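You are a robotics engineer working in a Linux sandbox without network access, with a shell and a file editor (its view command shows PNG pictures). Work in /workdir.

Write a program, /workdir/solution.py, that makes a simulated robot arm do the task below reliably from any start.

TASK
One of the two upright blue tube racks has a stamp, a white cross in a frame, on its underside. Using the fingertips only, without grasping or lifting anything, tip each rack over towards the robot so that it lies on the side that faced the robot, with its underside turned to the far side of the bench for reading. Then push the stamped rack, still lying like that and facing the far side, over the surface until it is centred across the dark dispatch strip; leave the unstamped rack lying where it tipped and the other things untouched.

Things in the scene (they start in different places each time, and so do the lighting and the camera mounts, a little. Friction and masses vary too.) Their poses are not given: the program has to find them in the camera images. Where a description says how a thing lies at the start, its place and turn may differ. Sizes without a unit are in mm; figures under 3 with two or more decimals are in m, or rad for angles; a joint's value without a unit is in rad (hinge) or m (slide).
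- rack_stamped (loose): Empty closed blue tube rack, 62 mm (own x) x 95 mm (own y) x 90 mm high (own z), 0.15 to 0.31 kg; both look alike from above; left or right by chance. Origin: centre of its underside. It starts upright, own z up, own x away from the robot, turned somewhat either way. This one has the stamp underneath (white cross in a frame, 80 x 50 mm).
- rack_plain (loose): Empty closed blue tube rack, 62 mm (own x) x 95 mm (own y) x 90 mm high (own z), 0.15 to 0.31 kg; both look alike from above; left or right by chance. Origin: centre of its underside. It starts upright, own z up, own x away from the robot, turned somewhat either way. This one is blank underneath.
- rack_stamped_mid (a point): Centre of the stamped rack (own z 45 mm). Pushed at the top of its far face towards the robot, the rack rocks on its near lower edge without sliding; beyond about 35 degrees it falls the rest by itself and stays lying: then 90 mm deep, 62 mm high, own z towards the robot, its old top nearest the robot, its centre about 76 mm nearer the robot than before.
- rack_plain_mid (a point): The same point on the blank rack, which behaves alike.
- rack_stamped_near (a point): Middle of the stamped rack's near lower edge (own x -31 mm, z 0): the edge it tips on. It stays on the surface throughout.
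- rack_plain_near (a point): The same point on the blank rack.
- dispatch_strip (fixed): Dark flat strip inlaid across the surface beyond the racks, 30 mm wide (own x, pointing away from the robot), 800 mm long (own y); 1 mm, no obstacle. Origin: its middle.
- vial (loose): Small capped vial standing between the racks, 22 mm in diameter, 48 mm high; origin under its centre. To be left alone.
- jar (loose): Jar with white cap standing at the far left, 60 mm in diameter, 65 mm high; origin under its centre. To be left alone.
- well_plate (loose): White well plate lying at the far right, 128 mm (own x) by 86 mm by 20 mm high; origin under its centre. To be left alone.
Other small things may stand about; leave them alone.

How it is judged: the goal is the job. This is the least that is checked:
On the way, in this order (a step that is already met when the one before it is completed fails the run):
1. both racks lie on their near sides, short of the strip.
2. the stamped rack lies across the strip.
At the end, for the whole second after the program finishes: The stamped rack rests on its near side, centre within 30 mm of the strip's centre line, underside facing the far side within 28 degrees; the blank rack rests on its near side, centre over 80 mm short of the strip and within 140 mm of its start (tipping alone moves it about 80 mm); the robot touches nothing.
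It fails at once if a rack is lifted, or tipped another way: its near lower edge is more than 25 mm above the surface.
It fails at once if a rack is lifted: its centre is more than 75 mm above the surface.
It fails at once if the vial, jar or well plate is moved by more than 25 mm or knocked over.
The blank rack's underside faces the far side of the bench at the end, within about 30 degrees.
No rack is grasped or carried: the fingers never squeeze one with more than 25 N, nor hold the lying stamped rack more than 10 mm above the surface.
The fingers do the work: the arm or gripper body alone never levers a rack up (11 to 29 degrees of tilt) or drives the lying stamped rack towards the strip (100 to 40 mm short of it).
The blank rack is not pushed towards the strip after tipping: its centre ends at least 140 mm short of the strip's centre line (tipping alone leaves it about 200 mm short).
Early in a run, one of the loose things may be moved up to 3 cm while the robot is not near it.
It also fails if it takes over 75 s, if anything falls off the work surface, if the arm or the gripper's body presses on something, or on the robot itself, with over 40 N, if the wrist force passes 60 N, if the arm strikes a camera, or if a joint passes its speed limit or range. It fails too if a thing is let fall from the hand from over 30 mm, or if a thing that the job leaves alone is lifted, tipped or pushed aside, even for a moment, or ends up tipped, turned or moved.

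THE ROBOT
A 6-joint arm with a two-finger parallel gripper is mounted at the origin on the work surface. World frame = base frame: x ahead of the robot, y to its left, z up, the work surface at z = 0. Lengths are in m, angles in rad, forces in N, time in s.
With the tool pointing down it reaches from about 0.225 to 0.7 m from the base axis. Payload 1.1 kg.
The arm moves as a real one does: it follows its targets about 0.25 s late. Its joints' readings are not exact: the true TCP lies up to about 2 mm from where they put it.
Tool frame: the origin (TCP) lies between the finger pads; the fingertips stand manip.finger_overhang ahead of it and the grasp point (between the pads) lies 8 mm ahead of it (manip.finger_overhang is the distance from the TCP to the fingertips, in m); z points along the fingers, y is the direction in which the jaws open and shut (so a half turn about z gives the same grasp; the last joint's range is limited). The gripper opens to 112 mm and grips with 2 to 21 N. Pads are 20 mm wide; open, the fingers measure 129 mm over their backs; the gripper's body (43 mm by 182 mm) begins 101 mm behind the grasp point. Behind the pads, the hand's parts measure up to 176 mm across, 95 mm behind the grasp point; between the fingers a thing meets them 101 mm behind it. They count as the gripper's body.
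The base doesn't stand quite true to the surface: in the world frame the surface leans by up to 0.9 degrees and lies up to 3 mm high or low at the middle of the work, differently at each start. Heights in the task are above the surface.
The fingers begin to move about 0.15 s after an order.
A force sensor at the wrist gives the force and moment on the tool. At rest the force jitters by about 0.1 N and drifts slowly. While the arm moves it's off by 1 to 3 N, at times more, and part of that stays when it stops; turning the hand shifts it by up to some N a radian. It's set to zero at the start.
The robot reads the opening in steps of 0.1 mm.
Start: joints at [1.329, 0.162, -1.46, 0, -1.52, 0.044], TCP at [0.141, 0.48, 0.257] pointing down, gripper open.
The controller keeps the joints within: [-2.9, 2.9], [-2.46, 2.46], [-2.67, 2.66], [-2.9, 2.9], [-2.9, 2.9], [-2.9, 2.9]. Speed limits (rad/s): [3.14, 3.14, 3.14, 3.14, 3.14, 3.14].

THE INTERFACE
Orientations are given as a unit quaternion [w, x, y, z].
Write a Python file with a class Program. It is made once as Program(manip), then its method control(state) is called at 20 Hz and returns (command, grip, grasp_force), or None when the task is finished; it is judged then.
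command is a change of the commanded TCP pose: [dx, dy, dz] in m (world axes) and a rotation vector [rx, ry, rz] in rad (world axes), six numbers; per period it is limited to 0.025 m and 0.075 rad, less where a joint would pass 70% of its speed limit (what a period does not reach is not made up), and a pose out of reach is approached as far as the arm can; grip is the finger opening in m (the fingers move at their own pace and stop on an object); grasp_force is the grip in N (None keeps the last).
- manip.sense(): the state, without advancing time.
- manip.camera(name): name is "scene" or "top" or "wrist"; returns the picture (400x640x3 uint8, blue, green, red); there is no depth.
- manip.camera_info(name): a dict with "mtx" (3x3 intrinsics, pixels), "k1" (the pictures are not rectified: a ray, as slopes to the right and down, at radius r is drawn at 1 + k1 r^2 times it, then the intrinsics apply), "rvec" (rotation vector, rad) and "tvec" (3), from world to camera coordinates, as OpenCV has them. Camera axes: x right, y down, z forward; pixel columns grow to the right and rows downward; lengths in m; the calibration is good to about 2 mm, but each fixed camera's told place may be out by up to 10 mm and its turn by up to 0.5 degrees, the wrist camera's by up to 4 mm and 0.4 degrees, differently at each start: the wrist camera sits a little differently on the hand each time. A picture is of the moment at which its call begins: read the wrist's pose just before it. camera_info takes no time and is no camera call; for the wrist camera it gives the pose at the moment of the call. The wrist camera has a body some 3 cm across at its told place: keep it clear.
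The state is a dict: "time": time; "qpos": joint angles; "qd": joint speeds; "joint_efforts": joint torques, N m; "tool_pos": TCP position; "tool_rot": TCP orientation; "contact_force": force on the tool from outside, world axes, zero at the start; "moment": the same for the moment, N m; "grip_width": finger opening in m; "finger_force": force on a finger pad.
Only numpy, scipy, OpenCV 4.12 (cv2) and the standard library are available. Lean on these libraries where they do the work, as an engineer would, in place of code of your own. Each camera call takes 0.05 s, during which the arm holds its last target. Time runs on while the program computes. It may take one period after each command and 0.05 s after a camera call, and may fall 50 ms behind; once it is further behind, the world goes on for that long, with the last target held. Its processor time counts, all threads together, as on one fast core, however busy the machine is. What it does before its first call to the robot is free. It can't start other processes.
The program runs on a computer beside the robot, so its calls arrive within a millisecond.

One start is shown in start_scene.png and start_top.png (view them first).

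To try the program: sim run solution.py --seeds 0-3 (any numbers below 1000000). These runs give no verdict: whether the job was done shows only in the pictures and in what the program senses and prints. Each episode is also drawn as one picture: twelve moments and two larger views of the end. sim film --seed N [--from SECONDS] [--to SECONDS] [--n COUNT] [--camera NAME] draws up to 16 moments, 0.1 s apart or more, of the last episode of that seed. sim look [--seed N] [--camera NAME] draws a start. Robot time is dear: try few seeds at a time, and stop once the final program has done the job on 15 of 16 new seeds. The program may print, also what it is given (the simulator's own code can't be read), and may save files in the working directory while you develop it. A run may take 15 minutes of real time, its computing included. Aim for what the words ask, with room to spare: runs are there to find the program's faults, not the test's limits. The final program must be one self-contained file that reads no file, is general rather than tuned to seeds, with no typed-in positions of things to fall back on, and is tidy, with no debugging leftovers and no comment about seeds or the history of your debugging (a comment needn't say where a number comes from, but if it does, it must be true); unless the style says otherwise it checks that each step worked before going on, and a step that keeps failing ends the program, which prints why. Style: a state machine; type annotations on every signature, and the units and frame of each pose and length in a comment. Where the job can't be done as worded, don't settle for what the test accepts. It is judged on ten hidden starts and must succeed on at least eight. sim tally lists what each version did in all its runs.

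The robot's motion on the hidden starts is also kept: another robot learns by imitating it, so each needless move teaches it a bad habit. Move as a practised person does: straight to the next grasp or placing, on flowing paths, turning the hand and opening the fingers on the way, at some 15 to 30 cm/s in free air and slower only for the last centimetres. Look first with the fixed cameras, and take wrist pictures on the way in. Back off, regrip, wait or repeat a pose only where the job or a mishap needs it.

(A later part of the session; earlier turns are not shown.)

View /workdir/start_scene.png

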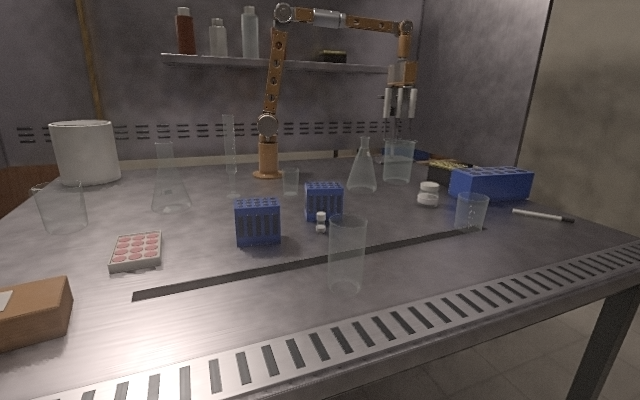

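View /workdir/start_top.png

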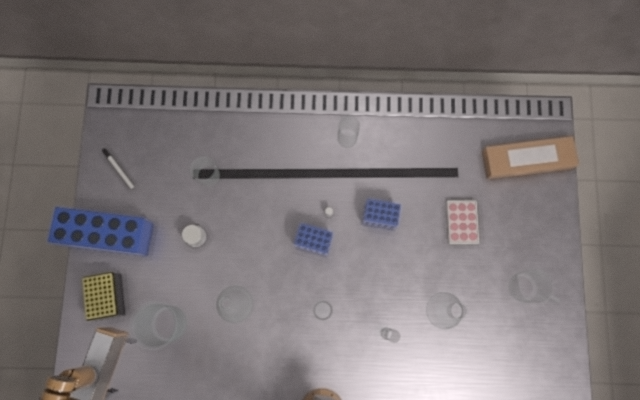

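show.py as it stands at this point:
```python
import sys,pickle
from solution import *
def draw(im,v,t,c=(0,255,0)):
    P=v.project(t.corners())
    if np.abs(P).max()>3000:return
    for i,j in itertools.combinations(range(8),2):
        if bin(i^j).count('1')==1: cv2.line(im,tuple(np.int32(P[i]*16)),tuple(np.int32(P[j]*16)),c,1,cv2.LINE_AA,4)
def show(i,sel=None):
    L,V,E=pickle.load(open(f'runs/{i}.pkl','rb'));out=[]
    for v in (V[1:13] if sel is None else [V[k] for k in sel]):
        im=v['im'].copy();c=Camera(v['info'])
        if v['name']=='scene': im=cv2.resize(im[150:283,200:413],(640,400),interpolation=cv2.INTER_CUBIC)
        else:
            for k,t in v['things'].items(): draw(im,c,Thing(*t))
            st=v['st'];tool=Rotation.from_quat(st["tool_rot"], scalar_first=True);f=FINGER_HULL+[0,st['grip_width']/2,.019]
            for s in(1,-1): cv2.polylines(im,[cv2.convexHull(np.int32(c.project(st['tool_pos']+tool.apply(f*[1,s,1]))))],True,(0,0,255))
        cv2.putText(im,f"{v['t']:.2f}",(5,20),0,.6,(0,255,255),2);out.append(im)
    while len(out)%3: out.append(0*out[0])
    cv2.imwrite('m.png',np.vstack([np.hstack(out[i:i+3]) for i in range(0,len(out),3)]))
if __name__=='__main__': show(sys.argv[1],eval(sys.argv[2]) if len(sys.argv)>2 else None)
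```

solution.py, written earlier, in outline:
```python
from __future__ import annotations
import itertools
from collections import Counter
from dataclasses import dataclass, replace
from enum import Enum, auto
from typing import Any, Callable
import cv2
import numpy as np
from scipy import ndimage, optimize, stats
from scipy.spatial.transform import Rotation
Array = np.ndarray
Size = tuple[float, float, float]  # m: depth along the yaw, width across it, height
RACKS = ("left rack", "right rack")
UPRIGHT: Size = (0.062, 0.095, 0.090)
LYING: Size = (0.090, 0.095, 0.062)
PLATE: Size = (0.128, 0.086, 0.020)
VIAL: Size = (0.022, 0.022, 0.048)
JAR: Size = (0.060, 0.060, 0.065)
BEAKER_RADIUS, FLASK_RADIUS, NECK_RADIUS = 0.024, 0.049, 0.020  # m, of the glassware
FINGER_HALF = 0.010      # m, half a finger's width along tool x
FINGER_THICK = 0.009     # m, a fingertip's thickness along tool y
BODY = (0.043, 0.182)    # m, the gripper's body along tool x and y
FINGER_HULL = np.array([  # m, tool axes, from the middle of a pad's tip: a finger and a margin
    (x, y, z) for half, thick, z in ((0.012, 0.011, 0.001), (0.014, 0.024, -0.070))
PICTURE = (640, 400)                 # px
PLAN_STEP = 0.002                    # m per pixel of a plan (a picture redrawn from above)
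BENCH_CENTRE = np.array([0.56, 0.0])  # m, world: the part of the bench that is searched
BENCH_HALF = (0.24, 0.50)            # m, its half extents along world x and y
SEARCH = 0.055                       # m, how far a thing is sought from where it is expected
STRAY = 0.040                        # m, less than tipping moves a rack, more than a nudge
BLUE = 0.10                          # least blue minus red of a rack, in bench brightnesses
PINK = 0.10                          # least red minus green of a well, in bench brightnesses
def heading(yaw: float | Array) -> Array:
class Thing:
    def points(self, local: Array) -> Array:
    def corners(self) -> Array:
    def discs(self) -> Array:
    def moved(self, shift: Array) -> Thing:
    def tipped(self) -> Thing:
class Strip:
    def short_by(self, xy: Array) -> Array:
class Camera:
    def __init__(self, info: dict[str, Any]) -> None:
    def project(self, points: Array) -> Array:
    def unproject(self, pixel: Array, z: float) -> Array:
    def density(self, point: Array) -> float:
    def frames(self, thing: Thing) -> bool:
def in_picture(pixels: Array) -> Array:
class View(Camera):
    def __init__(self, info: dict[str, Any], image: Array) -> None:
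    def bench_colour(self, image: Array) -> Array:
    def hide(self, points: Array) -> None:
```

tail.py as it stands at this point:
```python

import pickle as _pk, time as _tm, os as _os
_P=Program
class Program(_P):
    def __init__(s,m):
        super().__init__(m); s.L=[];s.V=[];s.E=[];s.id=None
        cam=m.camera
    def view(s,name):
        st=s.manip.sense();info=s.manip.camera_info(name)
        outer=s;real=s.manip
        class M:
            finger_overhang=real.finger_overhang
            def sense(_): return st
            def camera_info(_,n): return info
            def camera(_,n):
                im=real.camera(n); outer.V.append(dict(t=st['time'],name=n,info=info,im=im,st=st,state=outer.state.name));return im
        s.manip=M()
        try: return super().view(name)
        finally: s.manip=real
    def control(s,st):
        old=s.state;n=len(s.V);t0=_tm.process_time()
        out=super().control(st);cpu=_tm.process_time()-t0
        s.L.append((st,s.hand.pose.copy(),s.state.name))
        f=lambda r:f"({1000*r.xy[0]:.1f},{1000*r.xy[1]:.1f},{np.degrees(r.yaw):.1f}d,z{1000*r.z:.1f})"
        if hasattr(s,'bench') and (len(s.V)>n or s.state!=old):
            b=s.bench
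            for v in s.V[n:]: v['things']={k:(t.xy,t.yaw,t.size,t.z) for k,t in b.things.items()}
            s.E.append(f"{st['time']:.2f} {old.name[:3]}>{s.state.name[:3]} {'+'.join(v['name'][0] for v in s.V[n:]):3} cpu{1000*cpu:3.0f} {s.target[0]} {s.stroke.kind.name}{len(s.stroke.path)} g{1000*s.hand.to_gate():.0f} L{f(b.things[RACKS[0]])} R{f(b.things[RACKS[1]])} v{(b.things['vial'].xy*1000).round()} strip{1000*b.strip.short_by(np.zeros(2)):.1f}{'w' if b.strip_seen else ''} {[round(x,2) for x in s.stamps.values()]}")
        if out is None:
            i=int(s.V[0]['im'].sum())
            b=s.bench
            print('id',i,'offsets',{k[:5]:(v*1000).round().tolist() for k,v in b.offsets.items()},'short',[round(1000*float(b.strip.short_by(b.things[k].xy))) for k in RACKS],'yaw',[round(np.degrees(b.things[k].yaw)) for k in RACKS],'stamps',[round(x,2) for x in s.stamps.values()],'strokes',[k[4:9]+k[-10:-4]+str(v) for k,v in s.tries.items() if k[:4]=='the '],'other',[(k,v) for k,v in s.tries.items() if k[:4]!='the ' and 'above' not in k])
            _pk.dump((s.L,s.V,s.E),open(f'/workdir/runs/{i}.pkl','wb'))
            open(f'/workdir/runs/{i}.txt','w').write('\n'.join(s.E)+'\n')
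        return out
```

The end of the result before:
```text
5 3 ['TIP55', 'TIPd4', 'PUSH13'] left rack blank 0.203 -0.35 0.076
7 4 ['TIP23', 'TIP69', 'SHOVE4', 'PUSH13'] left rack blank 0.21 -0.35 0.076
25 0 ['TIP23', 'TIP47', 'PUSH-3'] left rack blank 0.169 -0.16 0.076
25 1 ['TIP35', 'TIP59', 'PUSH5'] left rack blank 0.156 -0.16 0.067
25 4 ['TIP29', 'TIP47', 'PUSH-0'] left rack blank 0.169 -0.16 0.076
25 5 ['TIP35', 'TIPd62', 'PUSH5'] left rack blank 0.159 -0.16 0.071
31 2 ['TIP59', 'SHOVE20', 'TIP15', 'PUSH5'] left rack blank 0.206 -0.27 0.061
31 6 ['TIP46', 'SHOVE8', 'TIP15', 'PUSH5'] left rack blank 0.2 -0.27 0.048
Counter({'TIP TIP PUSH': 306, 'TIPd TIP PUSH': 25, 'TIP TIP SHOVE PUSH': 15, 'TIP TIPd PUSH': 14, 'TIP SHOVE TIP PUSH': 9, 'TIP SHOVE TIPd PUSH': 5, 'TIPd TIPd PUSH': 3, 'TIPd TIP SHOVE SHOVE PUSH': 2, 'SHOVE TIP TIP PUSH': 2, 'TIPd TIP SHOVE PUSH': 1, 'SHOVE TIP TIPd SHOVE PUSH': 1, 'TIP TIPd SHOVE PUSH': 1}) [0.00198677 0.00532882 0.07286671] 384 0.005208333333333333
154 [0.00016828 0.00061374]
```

```bash
cd /workdir; python3 - <<'E'
s=open('tail.py').read()
s=s.replace("        cam=m.camera\n","        s.s0=m.camera('scene')\n")
s=s.replace("            b=s.bench\n            print","            b=s.bench\n            cv2.imwrite(f'/workdir/runs/{i}_d.png',np.hstack([x[130:300,90:510] for x in (s.s0,(e:=s.manip.camera('scene')),np.uint8(np.clip(3.*cv2.absdiff(cv2.blur(e,(2,2)),cv2.blur(s.s0,(2,2))),0,255)))]))\n            print")
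s=s.replace("{len(s.stroke.path)} g","{len(s.stroke.path)} gap{1000*s.stroke.gap:.0f} g")
open('tail.py','w').write(s)
E
cat > diffs.py <<'E'
import glob,os,cv2,numpy as np,sys
f=sorted(glob.glob('runs/*_d.png'),key=os.path.getmtime)[-int(sys.argv[1]):];print(f)
cv2.imwrite('m.png',cv2.resize(np.vstack([cv2.imread(x) for x in f]),None,fx=1.5,fy=1.5))
E
for k in 11 16 18 31 44 25; do sh go.sh $k; cat $(ls -t runs/*.txt | head -1) | grep -E "APP>STR" | cut -c1-140; done; python3 diffs.py 6
```

View /workdir/m.png

```text
seed 11: stopped at 0.00 s: the program stopped with an error, or used up its computing time (0.0 s)
  peaks (forces smoothed over 0.04 s; joint_speed as a share of its limit): {'wrist_N': 0.0, 'joint_speed': 0.0}
    Traceback (most recent call last):
      File "/workdir/dev.py", line 1181
        cv2.imwrite(f'/workdir/runs/{i}_d.png',np.hstack([x[130:300,90:510] for x in (s.s0,(e:=s.manip.camera('scene')),np.uint8(np.clip(3.*cv2.absdiff(cv2.blur(e,(2,2)),cv2.blur(s.s0,(2,2))),0,255)))]))
                                                                                            ^^^^^^^^^^^^^^^^^^^^^^^^^^
    SyntaxError: assignment expression cannot be used in a comprehension iterable expression
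1 run
3.10 APP>STR     cpu  2 l TIP28 g-7 L(572.1,230.8,-1.5d,z-9.1) R(487.6,-113.3,7.6d,z-9.1) v[456.   3.] strip675.5w []
7.90 APP>STR     cpu  2 r TIP17 g-11 L(478.3,224.8,4.0d,z-8.7) R(487.4,-108.3,6.3d,z-4.8) v[460.   7.] strip675.5w [0.14]
10.05 APP>STR     cpu  1 r PUSH31 g-9 L(478.3,224.8,4.0d,z-8.7) R(408.4,-118.5,6.2d,z-3.8) v[460.   7.] strip675.5w [0.16, 0.87]
seed 16: stopped at 0.00 s: the program stopped with an error, or used up its computing time (0.0 s)
  peaks (forces smoothed over 0.04 s; joint_speed as a share of its limit): {'wrist_N': 0.0, 'joint_speed': 0.0}
    Traceback (most recent call last):
      File "/workdir/dev.py", line 1181
        cv2.imwrite(f'/workdir/runs/{i}_d.png',np.hstack([x[130:300,90:510] for x in (s.s0,(e:=s.manip.camera('scene')),np.uint8(np.clip(3.*cv2.absdiff(cv2.blur(e,(2,2)),cv2.blur(s.s0,(2,2))),0,255)))]))
                                                                                            ^^^^^^^^^^^^^^^^^^^^^^^^^^
    SyntaxError: assignment expression cannot be used in a comprehension iterable expression
1 run
3.10 APP>STR     cpu  2 l TIP28 g-7 L(572.1,230.8,-1.5d,z-9.1) R(487.6,-113.3,7.6d,z-9.1) v[456.   3.] strip675.5w []
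7.90 APP>STR     cpu  2 r TIP17 g-11 L(478.3,224.8,4.0d,z-8.7) R(487.4,-108.3,6.3d,z-4.8) v[460.   7.] strip675.5w [0.14]
10.05 APP>STR     cpu  1 r PUSH31 g-9 L(478.3,224.8,4.0d,z-8.7) R(408.4,-118.5,6.2d,z-3.8) v[460.   7.] strip675.5w [0.16, 0.87]
seed 18: stopped at 0.00 s: the program stopped with an error, or used up its computing time (0.0 s)
  peaks (forces smoothed over 0.04 s; joint_speed as a share of its limit): {'wrist_N': 0.0, 'joint_speed': 0.0}
    Traceback (most recent call last):
      File "/workdir/dev.py", line 1181
        cv2.imwrite(f'/workdir/runs/{i}_d.png',np.hstack([x[130:300,90:510] for x in (s.s0,(e:=s.manip.camera('scene')),np.uint8(np.clip(3.*cv2.absdiff(cv2.blur(e,(2,2)),cv2.blur(s.s0,(2,2))),0,255)))]))
                                                                                            ^^^^^^^^^^^^^^^^^^^^^^^^^^
    SyntaxError: assignment expression cannot be used in a comprehension iterable expression
1 run
3.10 APP>STR     cpu  2 l TIP28 g-7 L(572.1,230.8,-1.5d,z-9.1) R(487.6,-113.3,7.6d,z-9.1) v[456.   3.] strip675.5w []
7.90 APP>STR     cpu  2 r TIP17 g-11 L(478.3,224.8,4.0d,z-8.7) R(487.4,-108.3,6.3d,z-4.8) v[460.   7.] strip675.5w [0.14]
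10.05 APP>STR     cpu  1 r PUSH31 g-9 L(478.3,224.8,4.0d,z-8.7) R(408.4,-118.5,6.2d,z-3.8) v[460.   7.] strip675.5w [0.16, 0.87]
seed 31: stopped at 0.00 s: the program stopped with an error, or used up its computing time (0.0 s)
  peaks (forces smoothed over 0.04 s; joint_speed as a share of its limit): {'wrist_N': 0.0, 'joint_speed': 0.0}
    Traceback (most recent call last):
      File "/workdir/dev.py", line 1181
        cv2.imwrite(f'/workdir/runs/{i}_d.png',np.hstack([x[130:300,90:510] for x in (s.s0,(e:=s.manip.camera('scene')),np.uint8(np.clip(3.*cv2.absdiff(cv2.blur(e,(2,2)),cv2.blur(s.s0,(2,2))),0,255)))]))
                                                                                            ^^^^^^^^^^^^^^^^^^^^^^^^^^
    SyntaxError: assignment expression cannot be used in a comprehension iterable expression
1 run
3.10 APP>STR     cpu  2 l TIP28 g-7 L(572.1,230.8,-1.5d,z-9.1) R(487.6,-113.3,7.6d,z-9.1) v[456.   3.] strip675.5w []
7.90 APP>STR     cpu  2 r TIP17 g-11 L(478.3,224.8,4.0d,z-8.7) R(487.4,-108.3,6.3d,z-4.8) v[460.   7.] strip675.5w [0.14]
10.05 APP>STR     cpu  1 r PUSH31 g-9 L(478.3,224.8,4.0d,z-8.7) R(408.4,-118.5,6.2d,z-3.8) v[460.   7.] strip675.5w [0.16, 0.87]
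seed 44: stopped at 0.00 s: the program stopped with an error, or used up its computing time (0.0 s)
  peaks (forces smoothed over 0.04 s; joint_speed as a share of its limit): {'wrist_N': 0.0, 'joint_speed': 0.0}
    Traceback (most recent call last):
      File "/workdir/dev.py", line 1181
        cv2.imwrite(f'/workdir/runs/{i}_d.png',np.hstack([x[130:300,90:510] for x in (s.s0,(e:=s.manip.camera('scene')),np.uint8(np.clip(3.*cv2.absdiff(cv2.blur(e,(2,2)),cv2.blur(s.s0,(2,2))),0,255)))]))
                                                                                            ^^^^^^^^^^^^^^^^^^^^^^^^^^
    SyntaxError: assignment expression cannot be used in a comprehension iterable expression
1 run
3.10 APP>STR     cpu  2 l TIP28 g-7 L(572.1,230.8,-1.5d,z-9.1) R(487.6,-113.3,7.6d,z-9.1) v[456.   3.] strip675.5w []
7.90 APP>STR     cpu  2 r TIP17 g-11 L(478.3,224.8,4.0d,z-8.7) R(487.4,-108.3,6.3d,z-4.8) v[460.   7.] strip675.5w [0.14]
10.05 APP>STR     cpu  1 r PUSH31 g-9 L(478.3,224.8,4.0d,z-8.7) R(408.4,-118.5,6.2d,z-3.8) v[460.   7.] strip675.5w [0.16, 0.87]
seed 25: stopped at 0.00 s: the program stopped with an error, or used up its computing time (0.0 s)
  peaks (forces smoothed over 0.04 s; joint_speed as a share of its limit): {'wrist_N': 0.0, 'joint_speed': 0.0}
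    Traceback (most recent call last):
      File "/workdir/dev.py", line 1181
        cv2.imwrite(f'/workdir/runs/{i}_d.png',np.hstack([x[130:300,90:510] for x in (s.s0,(e:=s.manip.camera('scene')),np.uint8(np.clip(3.*cv2.absdiff(cv2.blur(e,(2,2)),cv2.blur(s.s0,(2,2))),0,255)))]))
                                                                                            ^^^^^^^^^^^^^^^^^^^^^^^^^^
    SyntaxError: assignment expression cannot be used in a comprehension iterable expression
1 run
3.10 APP>STR     cpu  2 l TIP28 g-7 L(572.1,230.8,-1.5d,z-9.1) R(487.6,-113.3,7.6d,z-9.1) v[456.   3.] strip675.5w []
7.90 APP>STR     cpu  2 r TIP17 g-11 L(478.3,224.8,4.0d,z-8.7) R(487.4,-108.3,6.3d,z-4.8) v[460.   7.] strip675.5w [0.14]
10.05 APP>STR     cpu  1 r PUSH31 g-9 L(478.3,224.8,4.0d,z-8.7) R(408.4,-118.5,6.2d,z-3.8) v[460.   7.] strip675.5w [0.16, 0.87]
[]
Traceback (most recent call last):
  File "/workdir/diffs.py", line 3, in <module>
    cv2.imwrite('m.png',cv2.resize(np.vstack([cv2.imread(x) for x in f]),None,fx=1.5,fy=1.5))
                                   ~~~~~~~~~^^^^^^^^^^^^^^^^^^^^^^^^^^^^
ValueError: need at least one array to concatenate
```

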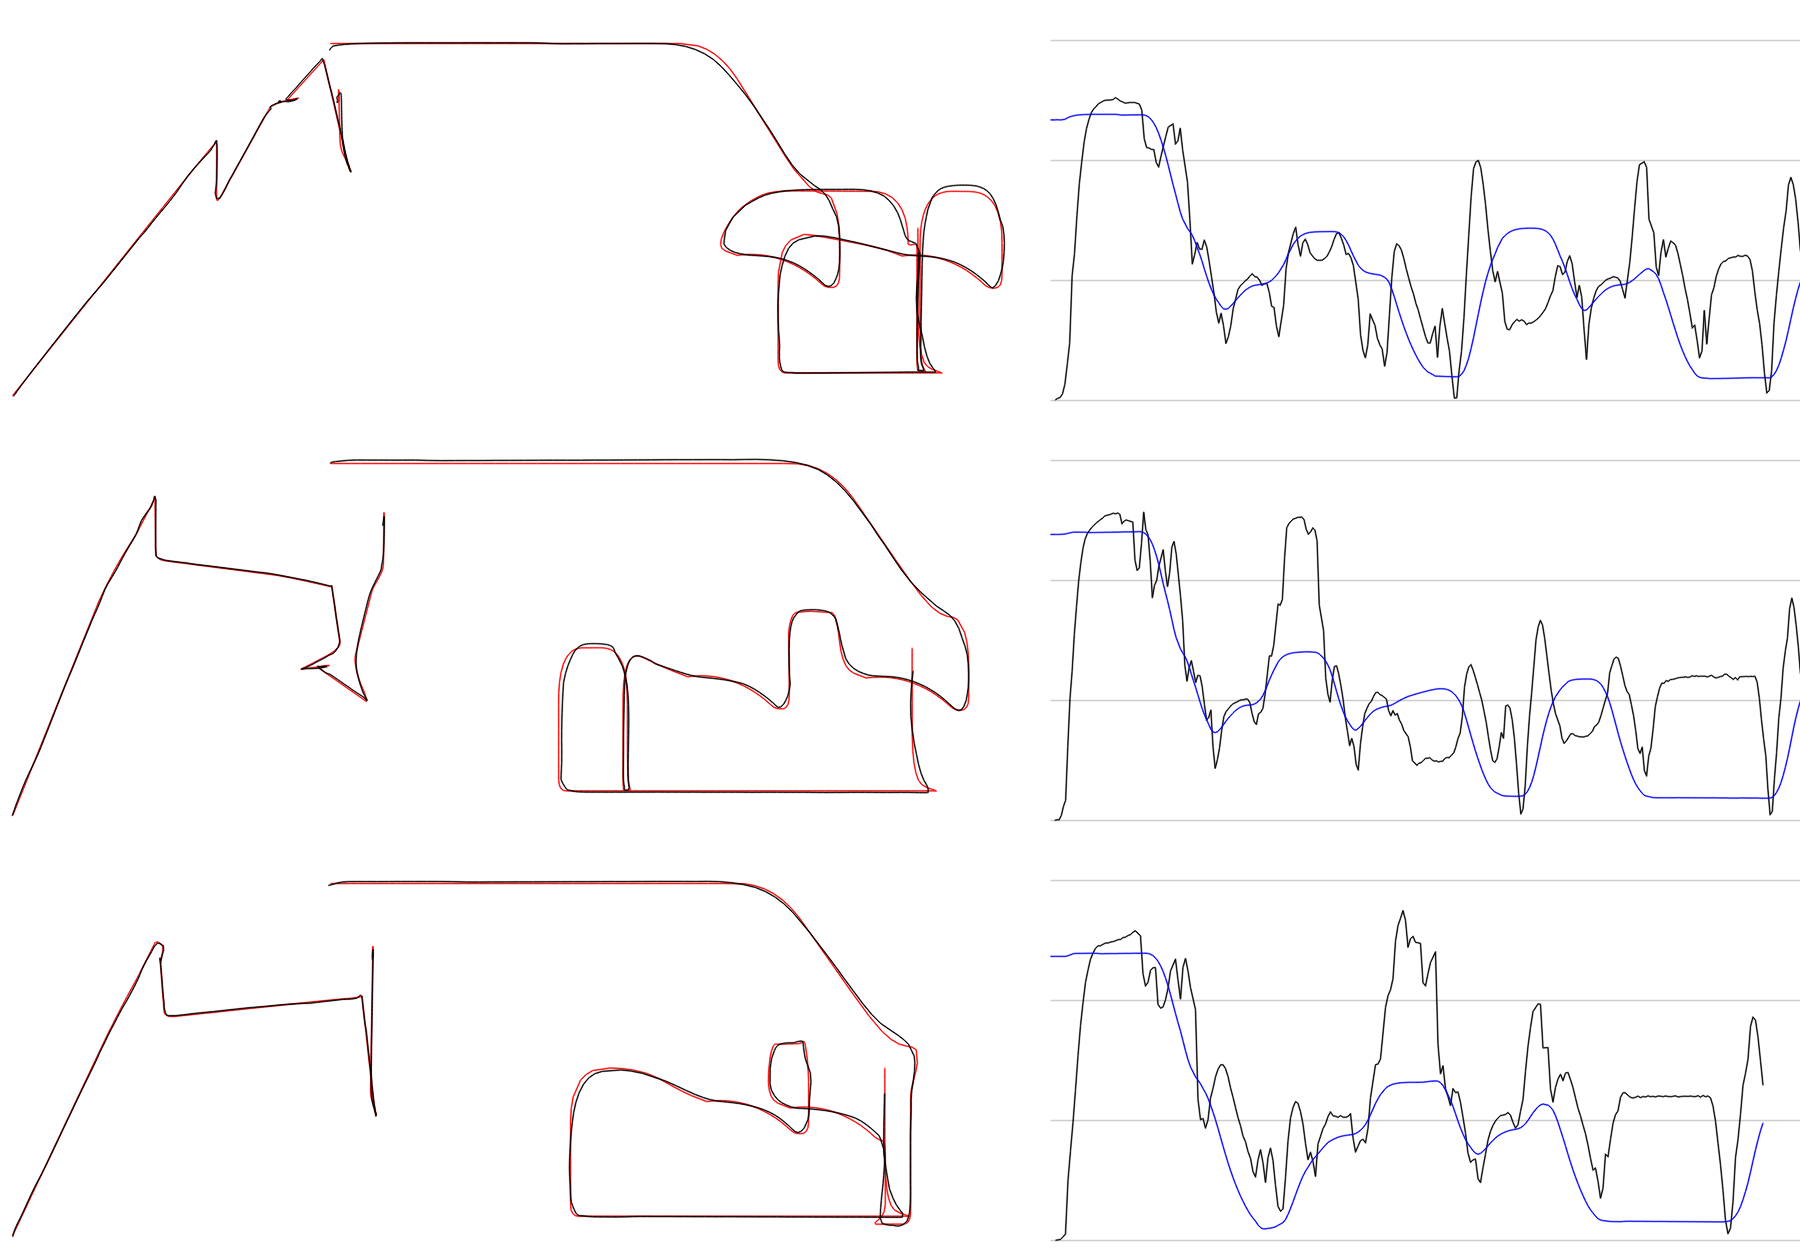

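```bash
cd /workdir; sed -i "s/(e:=s.manip.camera('scene'))/e/; s/^            cv2.imwrite(f'\/workdir\/runs/            e=s.manip.camera('scene');cv2.imwrite(f'\/workdir\/runs/" tail.py; cat > go.sh <<'E'
cat solution.py tail.py > dev.py; python3 -c "import dev" || exit 1; sim run dev.py --seeds $1 > out.txt; grep -v "^  printed" out.txt; ! grep -q Traceback out.txt
E
for k in 11 16 18 31 44 25; do sh go.sh $k || break; cat $(ls -t runs/*.txt | head -1) | grep -E "APP>STR" | cut -c1-140; done; python3 diffs.py 6
```

View /workdir/m.png

```text
seed 11: ran (15.0 s, 0.1 s of it while the program computed)
  peaks (forces smoothed over 0.04 s; joint_speed as a share of its limit): {'wrist_N': 5.16, 'joint_speed': 0.34}
    Done: the left rack has the stamp and lies 4 mm from the strip's centre line, turned by 1 degrees.
    id 96539341 offsets {'left ': [14.0, -22.0], 'right': [5.0, -3.0], 'jar': [19.0, -3.0], 'vial': [10.0, -2.0]} short [4, 292] yaw [2, 3] stamps [0.79, 0.15] strokes ['tip o left 1', 'tip oright 1', 'push  left 1'] other [('finding the left rack with the wrist camera', 1)]
seed 11 drawn, picture: /workdir/pics/film_22_11.png
1 run
3.60 APP>STR     cpu  1 l TIP28 gap18 g-13 L(596.6,79.6,-24.7d,z-8.2) R(457.7,-0.2,2.5d,z-12.6) v[542. -42.] strip676.5w []
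7.35 APP>STR     cpu  1 r TIP17 gap38 g-8 L(508.9,109.5,-18.8d,z-7.1) R(458.8,-2.4,3.0d,z-10.8) v[542. -42.] strip676.5w [0.79]
10.10 APP>STR     cpu  1 l PUSH21 gap45 g-3 L(508.8,111.4,-19.0d,z-8.0) R(384.9,-4.1,2.6d,z-7.9) v[542. -42.] strip676.5w [0.79, 0.15]
seed 16: ran (14.3 s)
  peaks (forces smoothed over 0.04 s; joint_speed as a share of its limit): {'wrist_N': 2.78, 'joint_speed': 0.21}
    Done: the right rack has the stamp and lies 2 mm from the strip's centre line, turned by -0 degrees.
    id 84054655 offsets {'left ': [4.0, 7.0], 'jar': [9.0, 11.0], 'right': [3.0, 39.0], 'vial': [10.0, 10.0]} short [298, 2] yaw [20, 1] stamps [0.15, 0.87] strokes ['tip o left 1', 'tip oright 1', 'push right 1'] other []
seed 16 drawn, picture: /workdir/pics/film_23_16.png
1 run
2.60 APP>STR     cpu  1 l TIP28 gap35 g-13 L(480.9,249.5,27.7d,z-1.8) R(628.3,-123.1,5.1d,z-1.8) v[585. -19.] strip689.7 []
7.70 APP>STR     cpu  1 r TIP17 gap21 g-13 L(388.2,212.8,19.9d,z1.2) R(624.3,-92.8,6.4d,z1.1) v[584. -18.] strip689.2w [0.14]
9.85 APP>STR     cpu  1 r PUSH19 gap24 g-11 L(388.2,212.8,19.9d,z1.2) R(547.4,-101.4,6.0d,z3.0) v[588. -18.] strip689.2w [0.15, 0.87]
seed 18: ran (13.57 s, 0.07 s of it while the program computed)
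  peaks (forces smoothed over 0.04 s; joint_speed as a share of its limit): {'wrist_N': 2.78, 'joint_speed': 0.3}
    Done: the right rack has the stamp and lies 1 mm from the strip's centre line, turned by -0 degrees.
    id 95045094 offsets {'left ': [10.0, -9.0], 'vial': [2.0, -7.0], 'right': [-4.0, -10.0]} short [304, 1] yaw [-16, 1] stamps [0.1, 0.8] strokes ['tip o left 1', 'tip oright 1', 'push right 1'] other []
seed 18 drawn, picture: /workdir/pics/film_24_18.png
1 run
3.27 APP>STR     cpu  1 l TIP17 gap28 g-11 L(465.1,34.6,-16.1d,z-2.3) R(640.0,-206.9,-20.2d,z-2.3) v[528. -59.] strip701.0 []
6.83 APP>STR     cpu  1 r TIP17 gap51 g-10 L(391.2,56.0,-15.7d,z-0.1) R(633.4,-207.2,-20.3d,z1.5) v[528. -59.] strip697.8w [0.1]
9.03 APP>STR     cpu  1 r PUSH19 gap47 g-13 L(391.2,56.0,-15.7d,z-0.1) R(559.6,-179.4,-20.3d,z1.1) v[528. -59.] strip697.8w [0.1, 0.8]
seed 31: ran (19.02 s, 0.07 s of it while the program computed)
  peaks (forces smoothed over 0.04 s; joint_speed as a share of its limit): {'wrist_N': 3.08, 'joint_speed': 0.42}
    Done: the right rack has the stamp and lies 5 mm from the strip's centre line, turned by 0 degrees.
    id 87535865 offsets {'left ': [-6.0, 10.0], 'vial': [-14.0, -4.0], 'jar': [-9.0, -3.0], 'right': [-14.0, -7.0]} short [227, -5] yaw [-14, -1] stamps [0.09, 0.8] strokes ['tip o left 1', 'shoveright 1', 'tip oright 1', 'push right 1'] other []
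seed 31 drawn, picture: /workdir/pics/film_25_31.png
1 run
3.27 APP>STR     cpu  1 l TIP17 gap58 g-8 L(527.8,97.8,-14.3d,z-4.3) R(478.7,-51.1,14.2d,z-4.3) v[ 352. -110.] strip682.4 []
7.17 APP>STR     cpu  1 r SHOVE9 gap20 g-14 L(455.1,118.5,-14.0d,z-3.5) R(474.0,-54.9,13.3d,z-4.7) v[ 352. -110.] strip680.1 [0.09]
10.97 APP>STR     cpu  1 r TIP17 gap19 g-9 L(455.1,118.5,-14.0d,z-3.5) R(469.2,-7.7,13.2d,z-3.6) v[ 352. -110.] strip683.4w [0.09]
13.22 APP>STR     cpu  1 r PUSH34 gap6 g-15 L(455.1,118.5,-14.0d,z-3.5) R(390.4,-31.2,13.2d,z-4.5) v[ 352. -110.] strip683.4w [0.09, 0.8]
seed 44: ran (18.89 s, 0.09 s of it while the program computed)
  peaks (forces smoothed over 0.04 s; joint_speed as a share of its limit): {'wrist_N': 2.5, 'joint_speed': 0.49}
    Done: the left rack has the stamp and lies 1 mm from the strip's centre line, turned by -0 degrees.
    id 88676166 offsets {'left ': [-30.0, -11.0], 'vial': [-7.0, -1.0], 'right': [-7.0, -3.0]} short [1, 244] yaw [2, -15] stamps [0.84, 0.18] strokes ['tip o left 1', 'tip oright 1', 'shove left 1', 'push  left 1'] other []
seed 44 drawn, picture: /workdir/pics/film_26_44.png
1 run
3.24 APP>STR     cpu  1 l TIP17 gap66 g-8 L(472.6,34.8,6.1d,z-3.5) R(525.2,-175.1,-14.8d,z-3.5) v[569.  45.] strip686.0 []
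6.39 APP>STR     cpu  1 r TIP17 gap75 g-12 L(397.6,25.2,5.6d,z-1.9) R(536.1,-171.9,-15.4d,z-1.3) v[569.  45.] strip697.0 [0.84]
9.54 APP>STR     cpu  1 l SHOVE9 gap29 g-13 L(398.5,27.8,5.5d,z-0.6) R(458.5,-148.6,-15.3d,z-1.5) v[569.  45.] strip697.0 [0.84, 0.18]
13.04 APP>STR     cpu  1 l PUSH34 gap20 g-10 L(400.6,-16.9,6.2d,z-1.8) R(458.5,-148.6,-15.3d,z-1.5) v[569.  45.] strip697.0 [0.84, 0.18]
seed 25: ran (16.05 s)
  peaks (forces smoothed over 0.04 s; joint_speed as a share of its limit): {'wrist_N': 2.29, 'joint_speed': 0.21}
    Done: the left rack has the stamp and lies 4 mm from the strip's centre line, turned by 0 degrees.
    id 90750411 offsets {'left ': [8.0, 5.0], 'jar': [15.0, 5.0], 'right': [-5.0, 21.0], 'vial': [31.0, 31.0], 'well ': [6.0, 4.0]} short [4, 187] yaw [1, -8] stamps [0.88, 0.16] strokes ['tip o left 1', 'tip oright 1', 'push  left 1'] other []
seed 25 drawn, picture: /workdir/pics/film_27_25.png
1 run
2.75 APP>STR     cpu  1 l TIP17 gap35 g-8 L(471.8,171.1,7.0d,z-2.2) R(604.9,-265.3,-9.4d,z-2.2) v[529. -27.] strip692.0 []
6.75 APP>STR     cpu  1 r TIP17 gap53 g-11 L(393.7,161.0,7.4d,z0.3) R(588.8,-249.6,-8.4d,z-3.8) v[528. -23.] strip690.7w [0.88]
10.40 APP>STR     cpu  1 l PUSH34 gap9 g-14 L(396.5,159.3,8.4d,z4.1) R(509.9,-237.6,-8.3d,z-0.5) v[528. -23.] strip690.7w [0.88, 0.16]
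['runs/96539341_d.png', 'runs/84054655_d.png', 'runs/95045094_d.png', 'runs/87535865_d.png', 'runs/88676166_d.png', 'runs/90750411_d.png']
```

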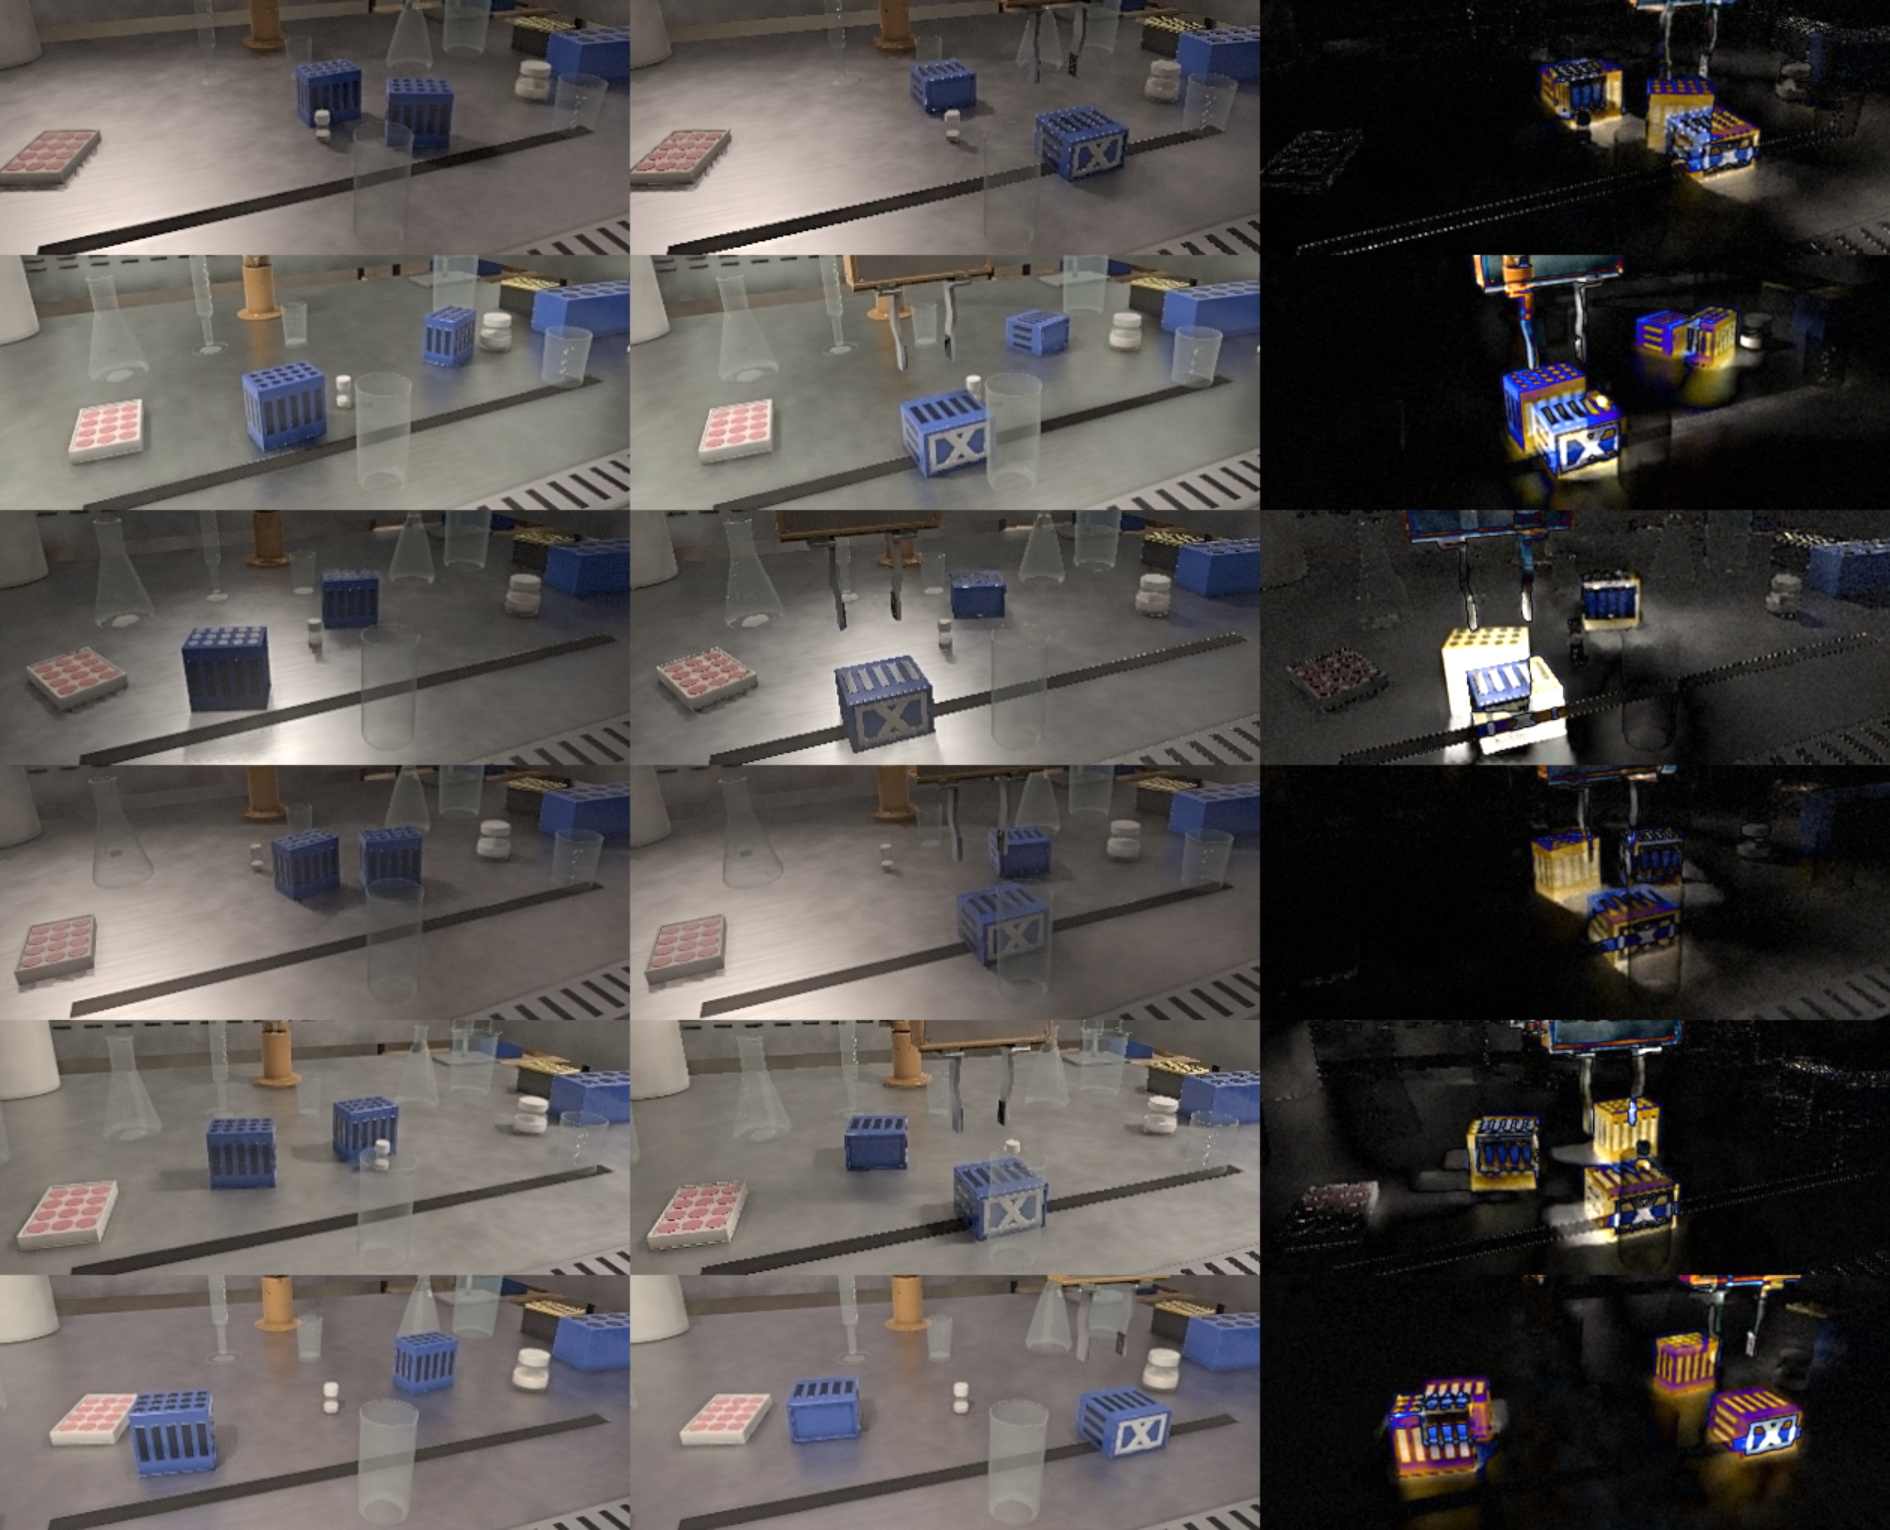

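```bash
cd /workdir; cut -c1-150 runs/90750411.txt; cat > t13.py <<'E'
from solution import *
import pickle,glob
for f in sorted(glob.glob('runs/*.pkl')):
    L,V,E=pickle.load(open(f,'rb'));line=f[5:11]
    for name in('vial','jar'):
      line+=' '+name
      prev=None
      for n,v in enumerate(V):
        if 'things' not in v: continue
        T={k:Thing(*t) for k,t in v['things'].items()};g=prev or T[name];prev=T[name]
        if v['name']!='wrist':continue
        w=View(v['info'],v['im']);st=v['st'];tool=Rotation.from_quat(st["tool_rot"], scalar_first=True);fh=FINGER_HULL+[0,st['grip_width']/2,.019]
        for s in(1,-1): w.hide(st['tool_pos']+tool.apply(fh*[1,s,1]))
        for k in RACKS:w.hide(T[k].corners())
        if not w.frames(g):continue
        half=SEARCH+.6*g.size[0];plan=w.plan(g.xy,(half,half),g.size[2]+T[RACKS[0]].z);W=plan.world(np.stack(np.indices(plan.clear.shape),-1))
        c,s=find_cap(plan,g.size,np.linalg.norm(W-g.xy,axis=-1)<SEARCH)
        line+=f' {n}:{s:.2f}/{1000*np.linalg.norm(c.xy-g.xy):.0f}'
    print(line)
E
python3 t13.py; python3 show.py 90750411 "[-1,-2,-4]"
```

View /workdir/m.png

```text
0.05 SUR>APP t   cpu302 l TIP17 gap37 g540 L(464.1,166.2,7.3d,z0.0) R(593.8,-270.4,-9.4d,z0.0) v[518. -32.] strip680.8 []
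1.50 APP>APP w   cpu 60 l TIP17 gap39 g218 L(470.9,167.3,8.9d,z-6.0) R(600.6,-269.3,-9.4d,z-6.0) v[525. -31.] strip687.6 []
2.20 APP>APP w   cpu 54 l TIP17 gap37 g63 L(471.6,170.3,6.8d,z-4.2) R(601.3,-266.2,-9.4d,z-4.2) v[526. -28.] strip688.3 []
2.50 APP>APP w   cpu 49 l TIP17 gap35 g22 L(471.8,171.1,7.0d,z-2.2) R(604.9,-265.3,-9.4d,z-2.2) v[529. -27.] strip692.0 []
2.75 APP>STR     cpu  1 l TIP17 gap35 g-8 L(471.8,171.1,7.0d,z-2.2) R(604.9,-265.3,-9.4d,z-2.2) v[529. -27.] strip692.0 []
4.10 STR>CHE     cpu 10 r TIP17 gap45 g540 L(396.4,161.8,7.0d,z-2.2) R(604.9,-265.3,-9.4d,z-2.2) v[529. -27.] strip692.0 []
4.55 CHE>REA w   cpu 55 r TIP17 gap45 g474 L(393.7,161.0,7.4d,z0.3) R(604.9,-265.3,-9.4d,z0.3) v[529. -27.] strip692.0 []
4.75 REA>APP s   cpu 22 r TIP17 gap45 g432 L(393.7,161.0,7.4d,z0.3) R(604.9,-265.3,-9.4d,z0.3) v[529. -27.] strip692.0 [0.88]
6.15 APP>APP w   cpu 56 r TIP17 gap57 g64 L(393.7,161.0,7.4d,z0.3) R(588.9,-249.6,-9.2d,z-2.7) v[526. -27.] strip688.6 [0.88]
6.35 APP>APP w   cpu 68 r TIP17 gap53 g36 L(393.7,161.0,7.4d,z0.3) R(588.8,-249.6,-8.4d,z-3.8) v[528. -23.] strip690.7w [0.88]
6.75 APP>STR     cpu  1 r TIP17 gap53 g-11 L(393.7,161.0,7.4d,z0.3) R(588.8,-249.6,-8.4d,z-3.8) v[528. -23.] strip690.7w [0.88]
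8.05 STR>CHE     cpu 12 l PUSH34 gap7 g485 L(393.7,161.0,7.4d,z0.3) R(513.6,-238.5,-8.4d,z-3.8) v[528. -23.] strip690.7w [0.88]
8.50 CHE>REA w   cpu 75 l PUSH34 gap6 g390 L(393.7,161.0,7.4d,z0.3) R(509.9,-237.6,-8.3d,z-0.5) v[528. -23.] strip690.7w [0.88]
8.70 REA>APP s   cpu 26 l PUSH34 gap6 g340 L(393.7,161.0,7.4d,z0.3) R(509.9,-237.6,-8.3d,z-0.5) v[528. -23.] strip690.7w [0.88, 0.16]
9.80 APP>APP w   cpu 61 l PUSH34 gap9 g65 L(396.5,159.3,8.4d,z4.1) R(509.9,-237.6,-8.3d,z-0.5) v[528. -23.] strip690.7w [0.88, 0.16]
10.40 APP>STR     cpu  1 l PUSH34 gap9 g-14 L(396.5,159.3,8.4d,z4.1) R(509.9,-237.6,-8.3d,z-0.5) v[528. -23.] strip690.7w [0.88, 0.16]
13.75 STR>VER     cpu  2 l PUSH34 gap9 g99 L(688.3,165.1,0.9d,z4.1) R(509.9,-237.6,-8.3d,z-0.5) v[528. -23.] strip690.7w [0.88, 0.16]
14.65 VER>DON w   cpu 45 l PUSH34 gap9 g0 L(687.4,166.1,1.0d,z-2.4) R(509.9,-237.6,-8.3d,z-0.5) v[549.  -1.] strip693.3w [0.88, 0.16]
102256 vial 2:1.69/2 3:1.68/3 4:1.77/0 5:1.79/0 6:1.69/0 8:1.15/3 9:0.32/49 10:1.15/6 12:1.76/2 13:1.18/2 jar 1:0.87/11 2:1.04/1 3:1.00/3
839615 vial 2:1.79/2 3:1.72/2 4:1.80/2 6:1.80/4 7:1.79/0 8:1.65/0 9:0.47/54 jar 2:1.23/4
840546 vial 6:1.67/3 7:1.63/2 8:1.58/2 10:0.57/38 jar 1:0.93/10 2:1.20/4 3:1.02/1
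855183 vial 6:1.60/5 7:1.58/4 10:1.08/6 11:0.26/36 jar 1:0.97/15 2:0.37/25
875358 vial 1:1.15/15 2:0.51/49 8:0.51/8 9:0.51/50 jar 2:0.71/6
886761 vial 1:1.68/10 2:1.72/4 3:1.81/2 6:0.60/4 7:0.67/6 8:0.92/4 11:0.80/4 13:0.36/42 jar
907504 vial 6:0.33/54 7:1.15/4 11:1.47/31 jar 3:1.20/7
941630 vial 6:1.71/2 8:0.38/37 9:0.83/4 10:0.85/4 jar 4:1.05/1 5:0.94/3
950450 vial 2:1.78/12 3:1.76/2 6:0.54/2 7:0.14/29 8:0.52/50 10:1.45/8 jar
965393 vial 1:1.76/10 2:0.73/2 3:0.78/2 4:0.75/2 6:0.80/2 10:0.79/2 jar 1:1.24/19
985621 vial 2:1.77/6 6:1.80/4 7:0.47/39 8:0.77/3 jar 1:1.28/6 2:0.99/1 4:0.82/6
```

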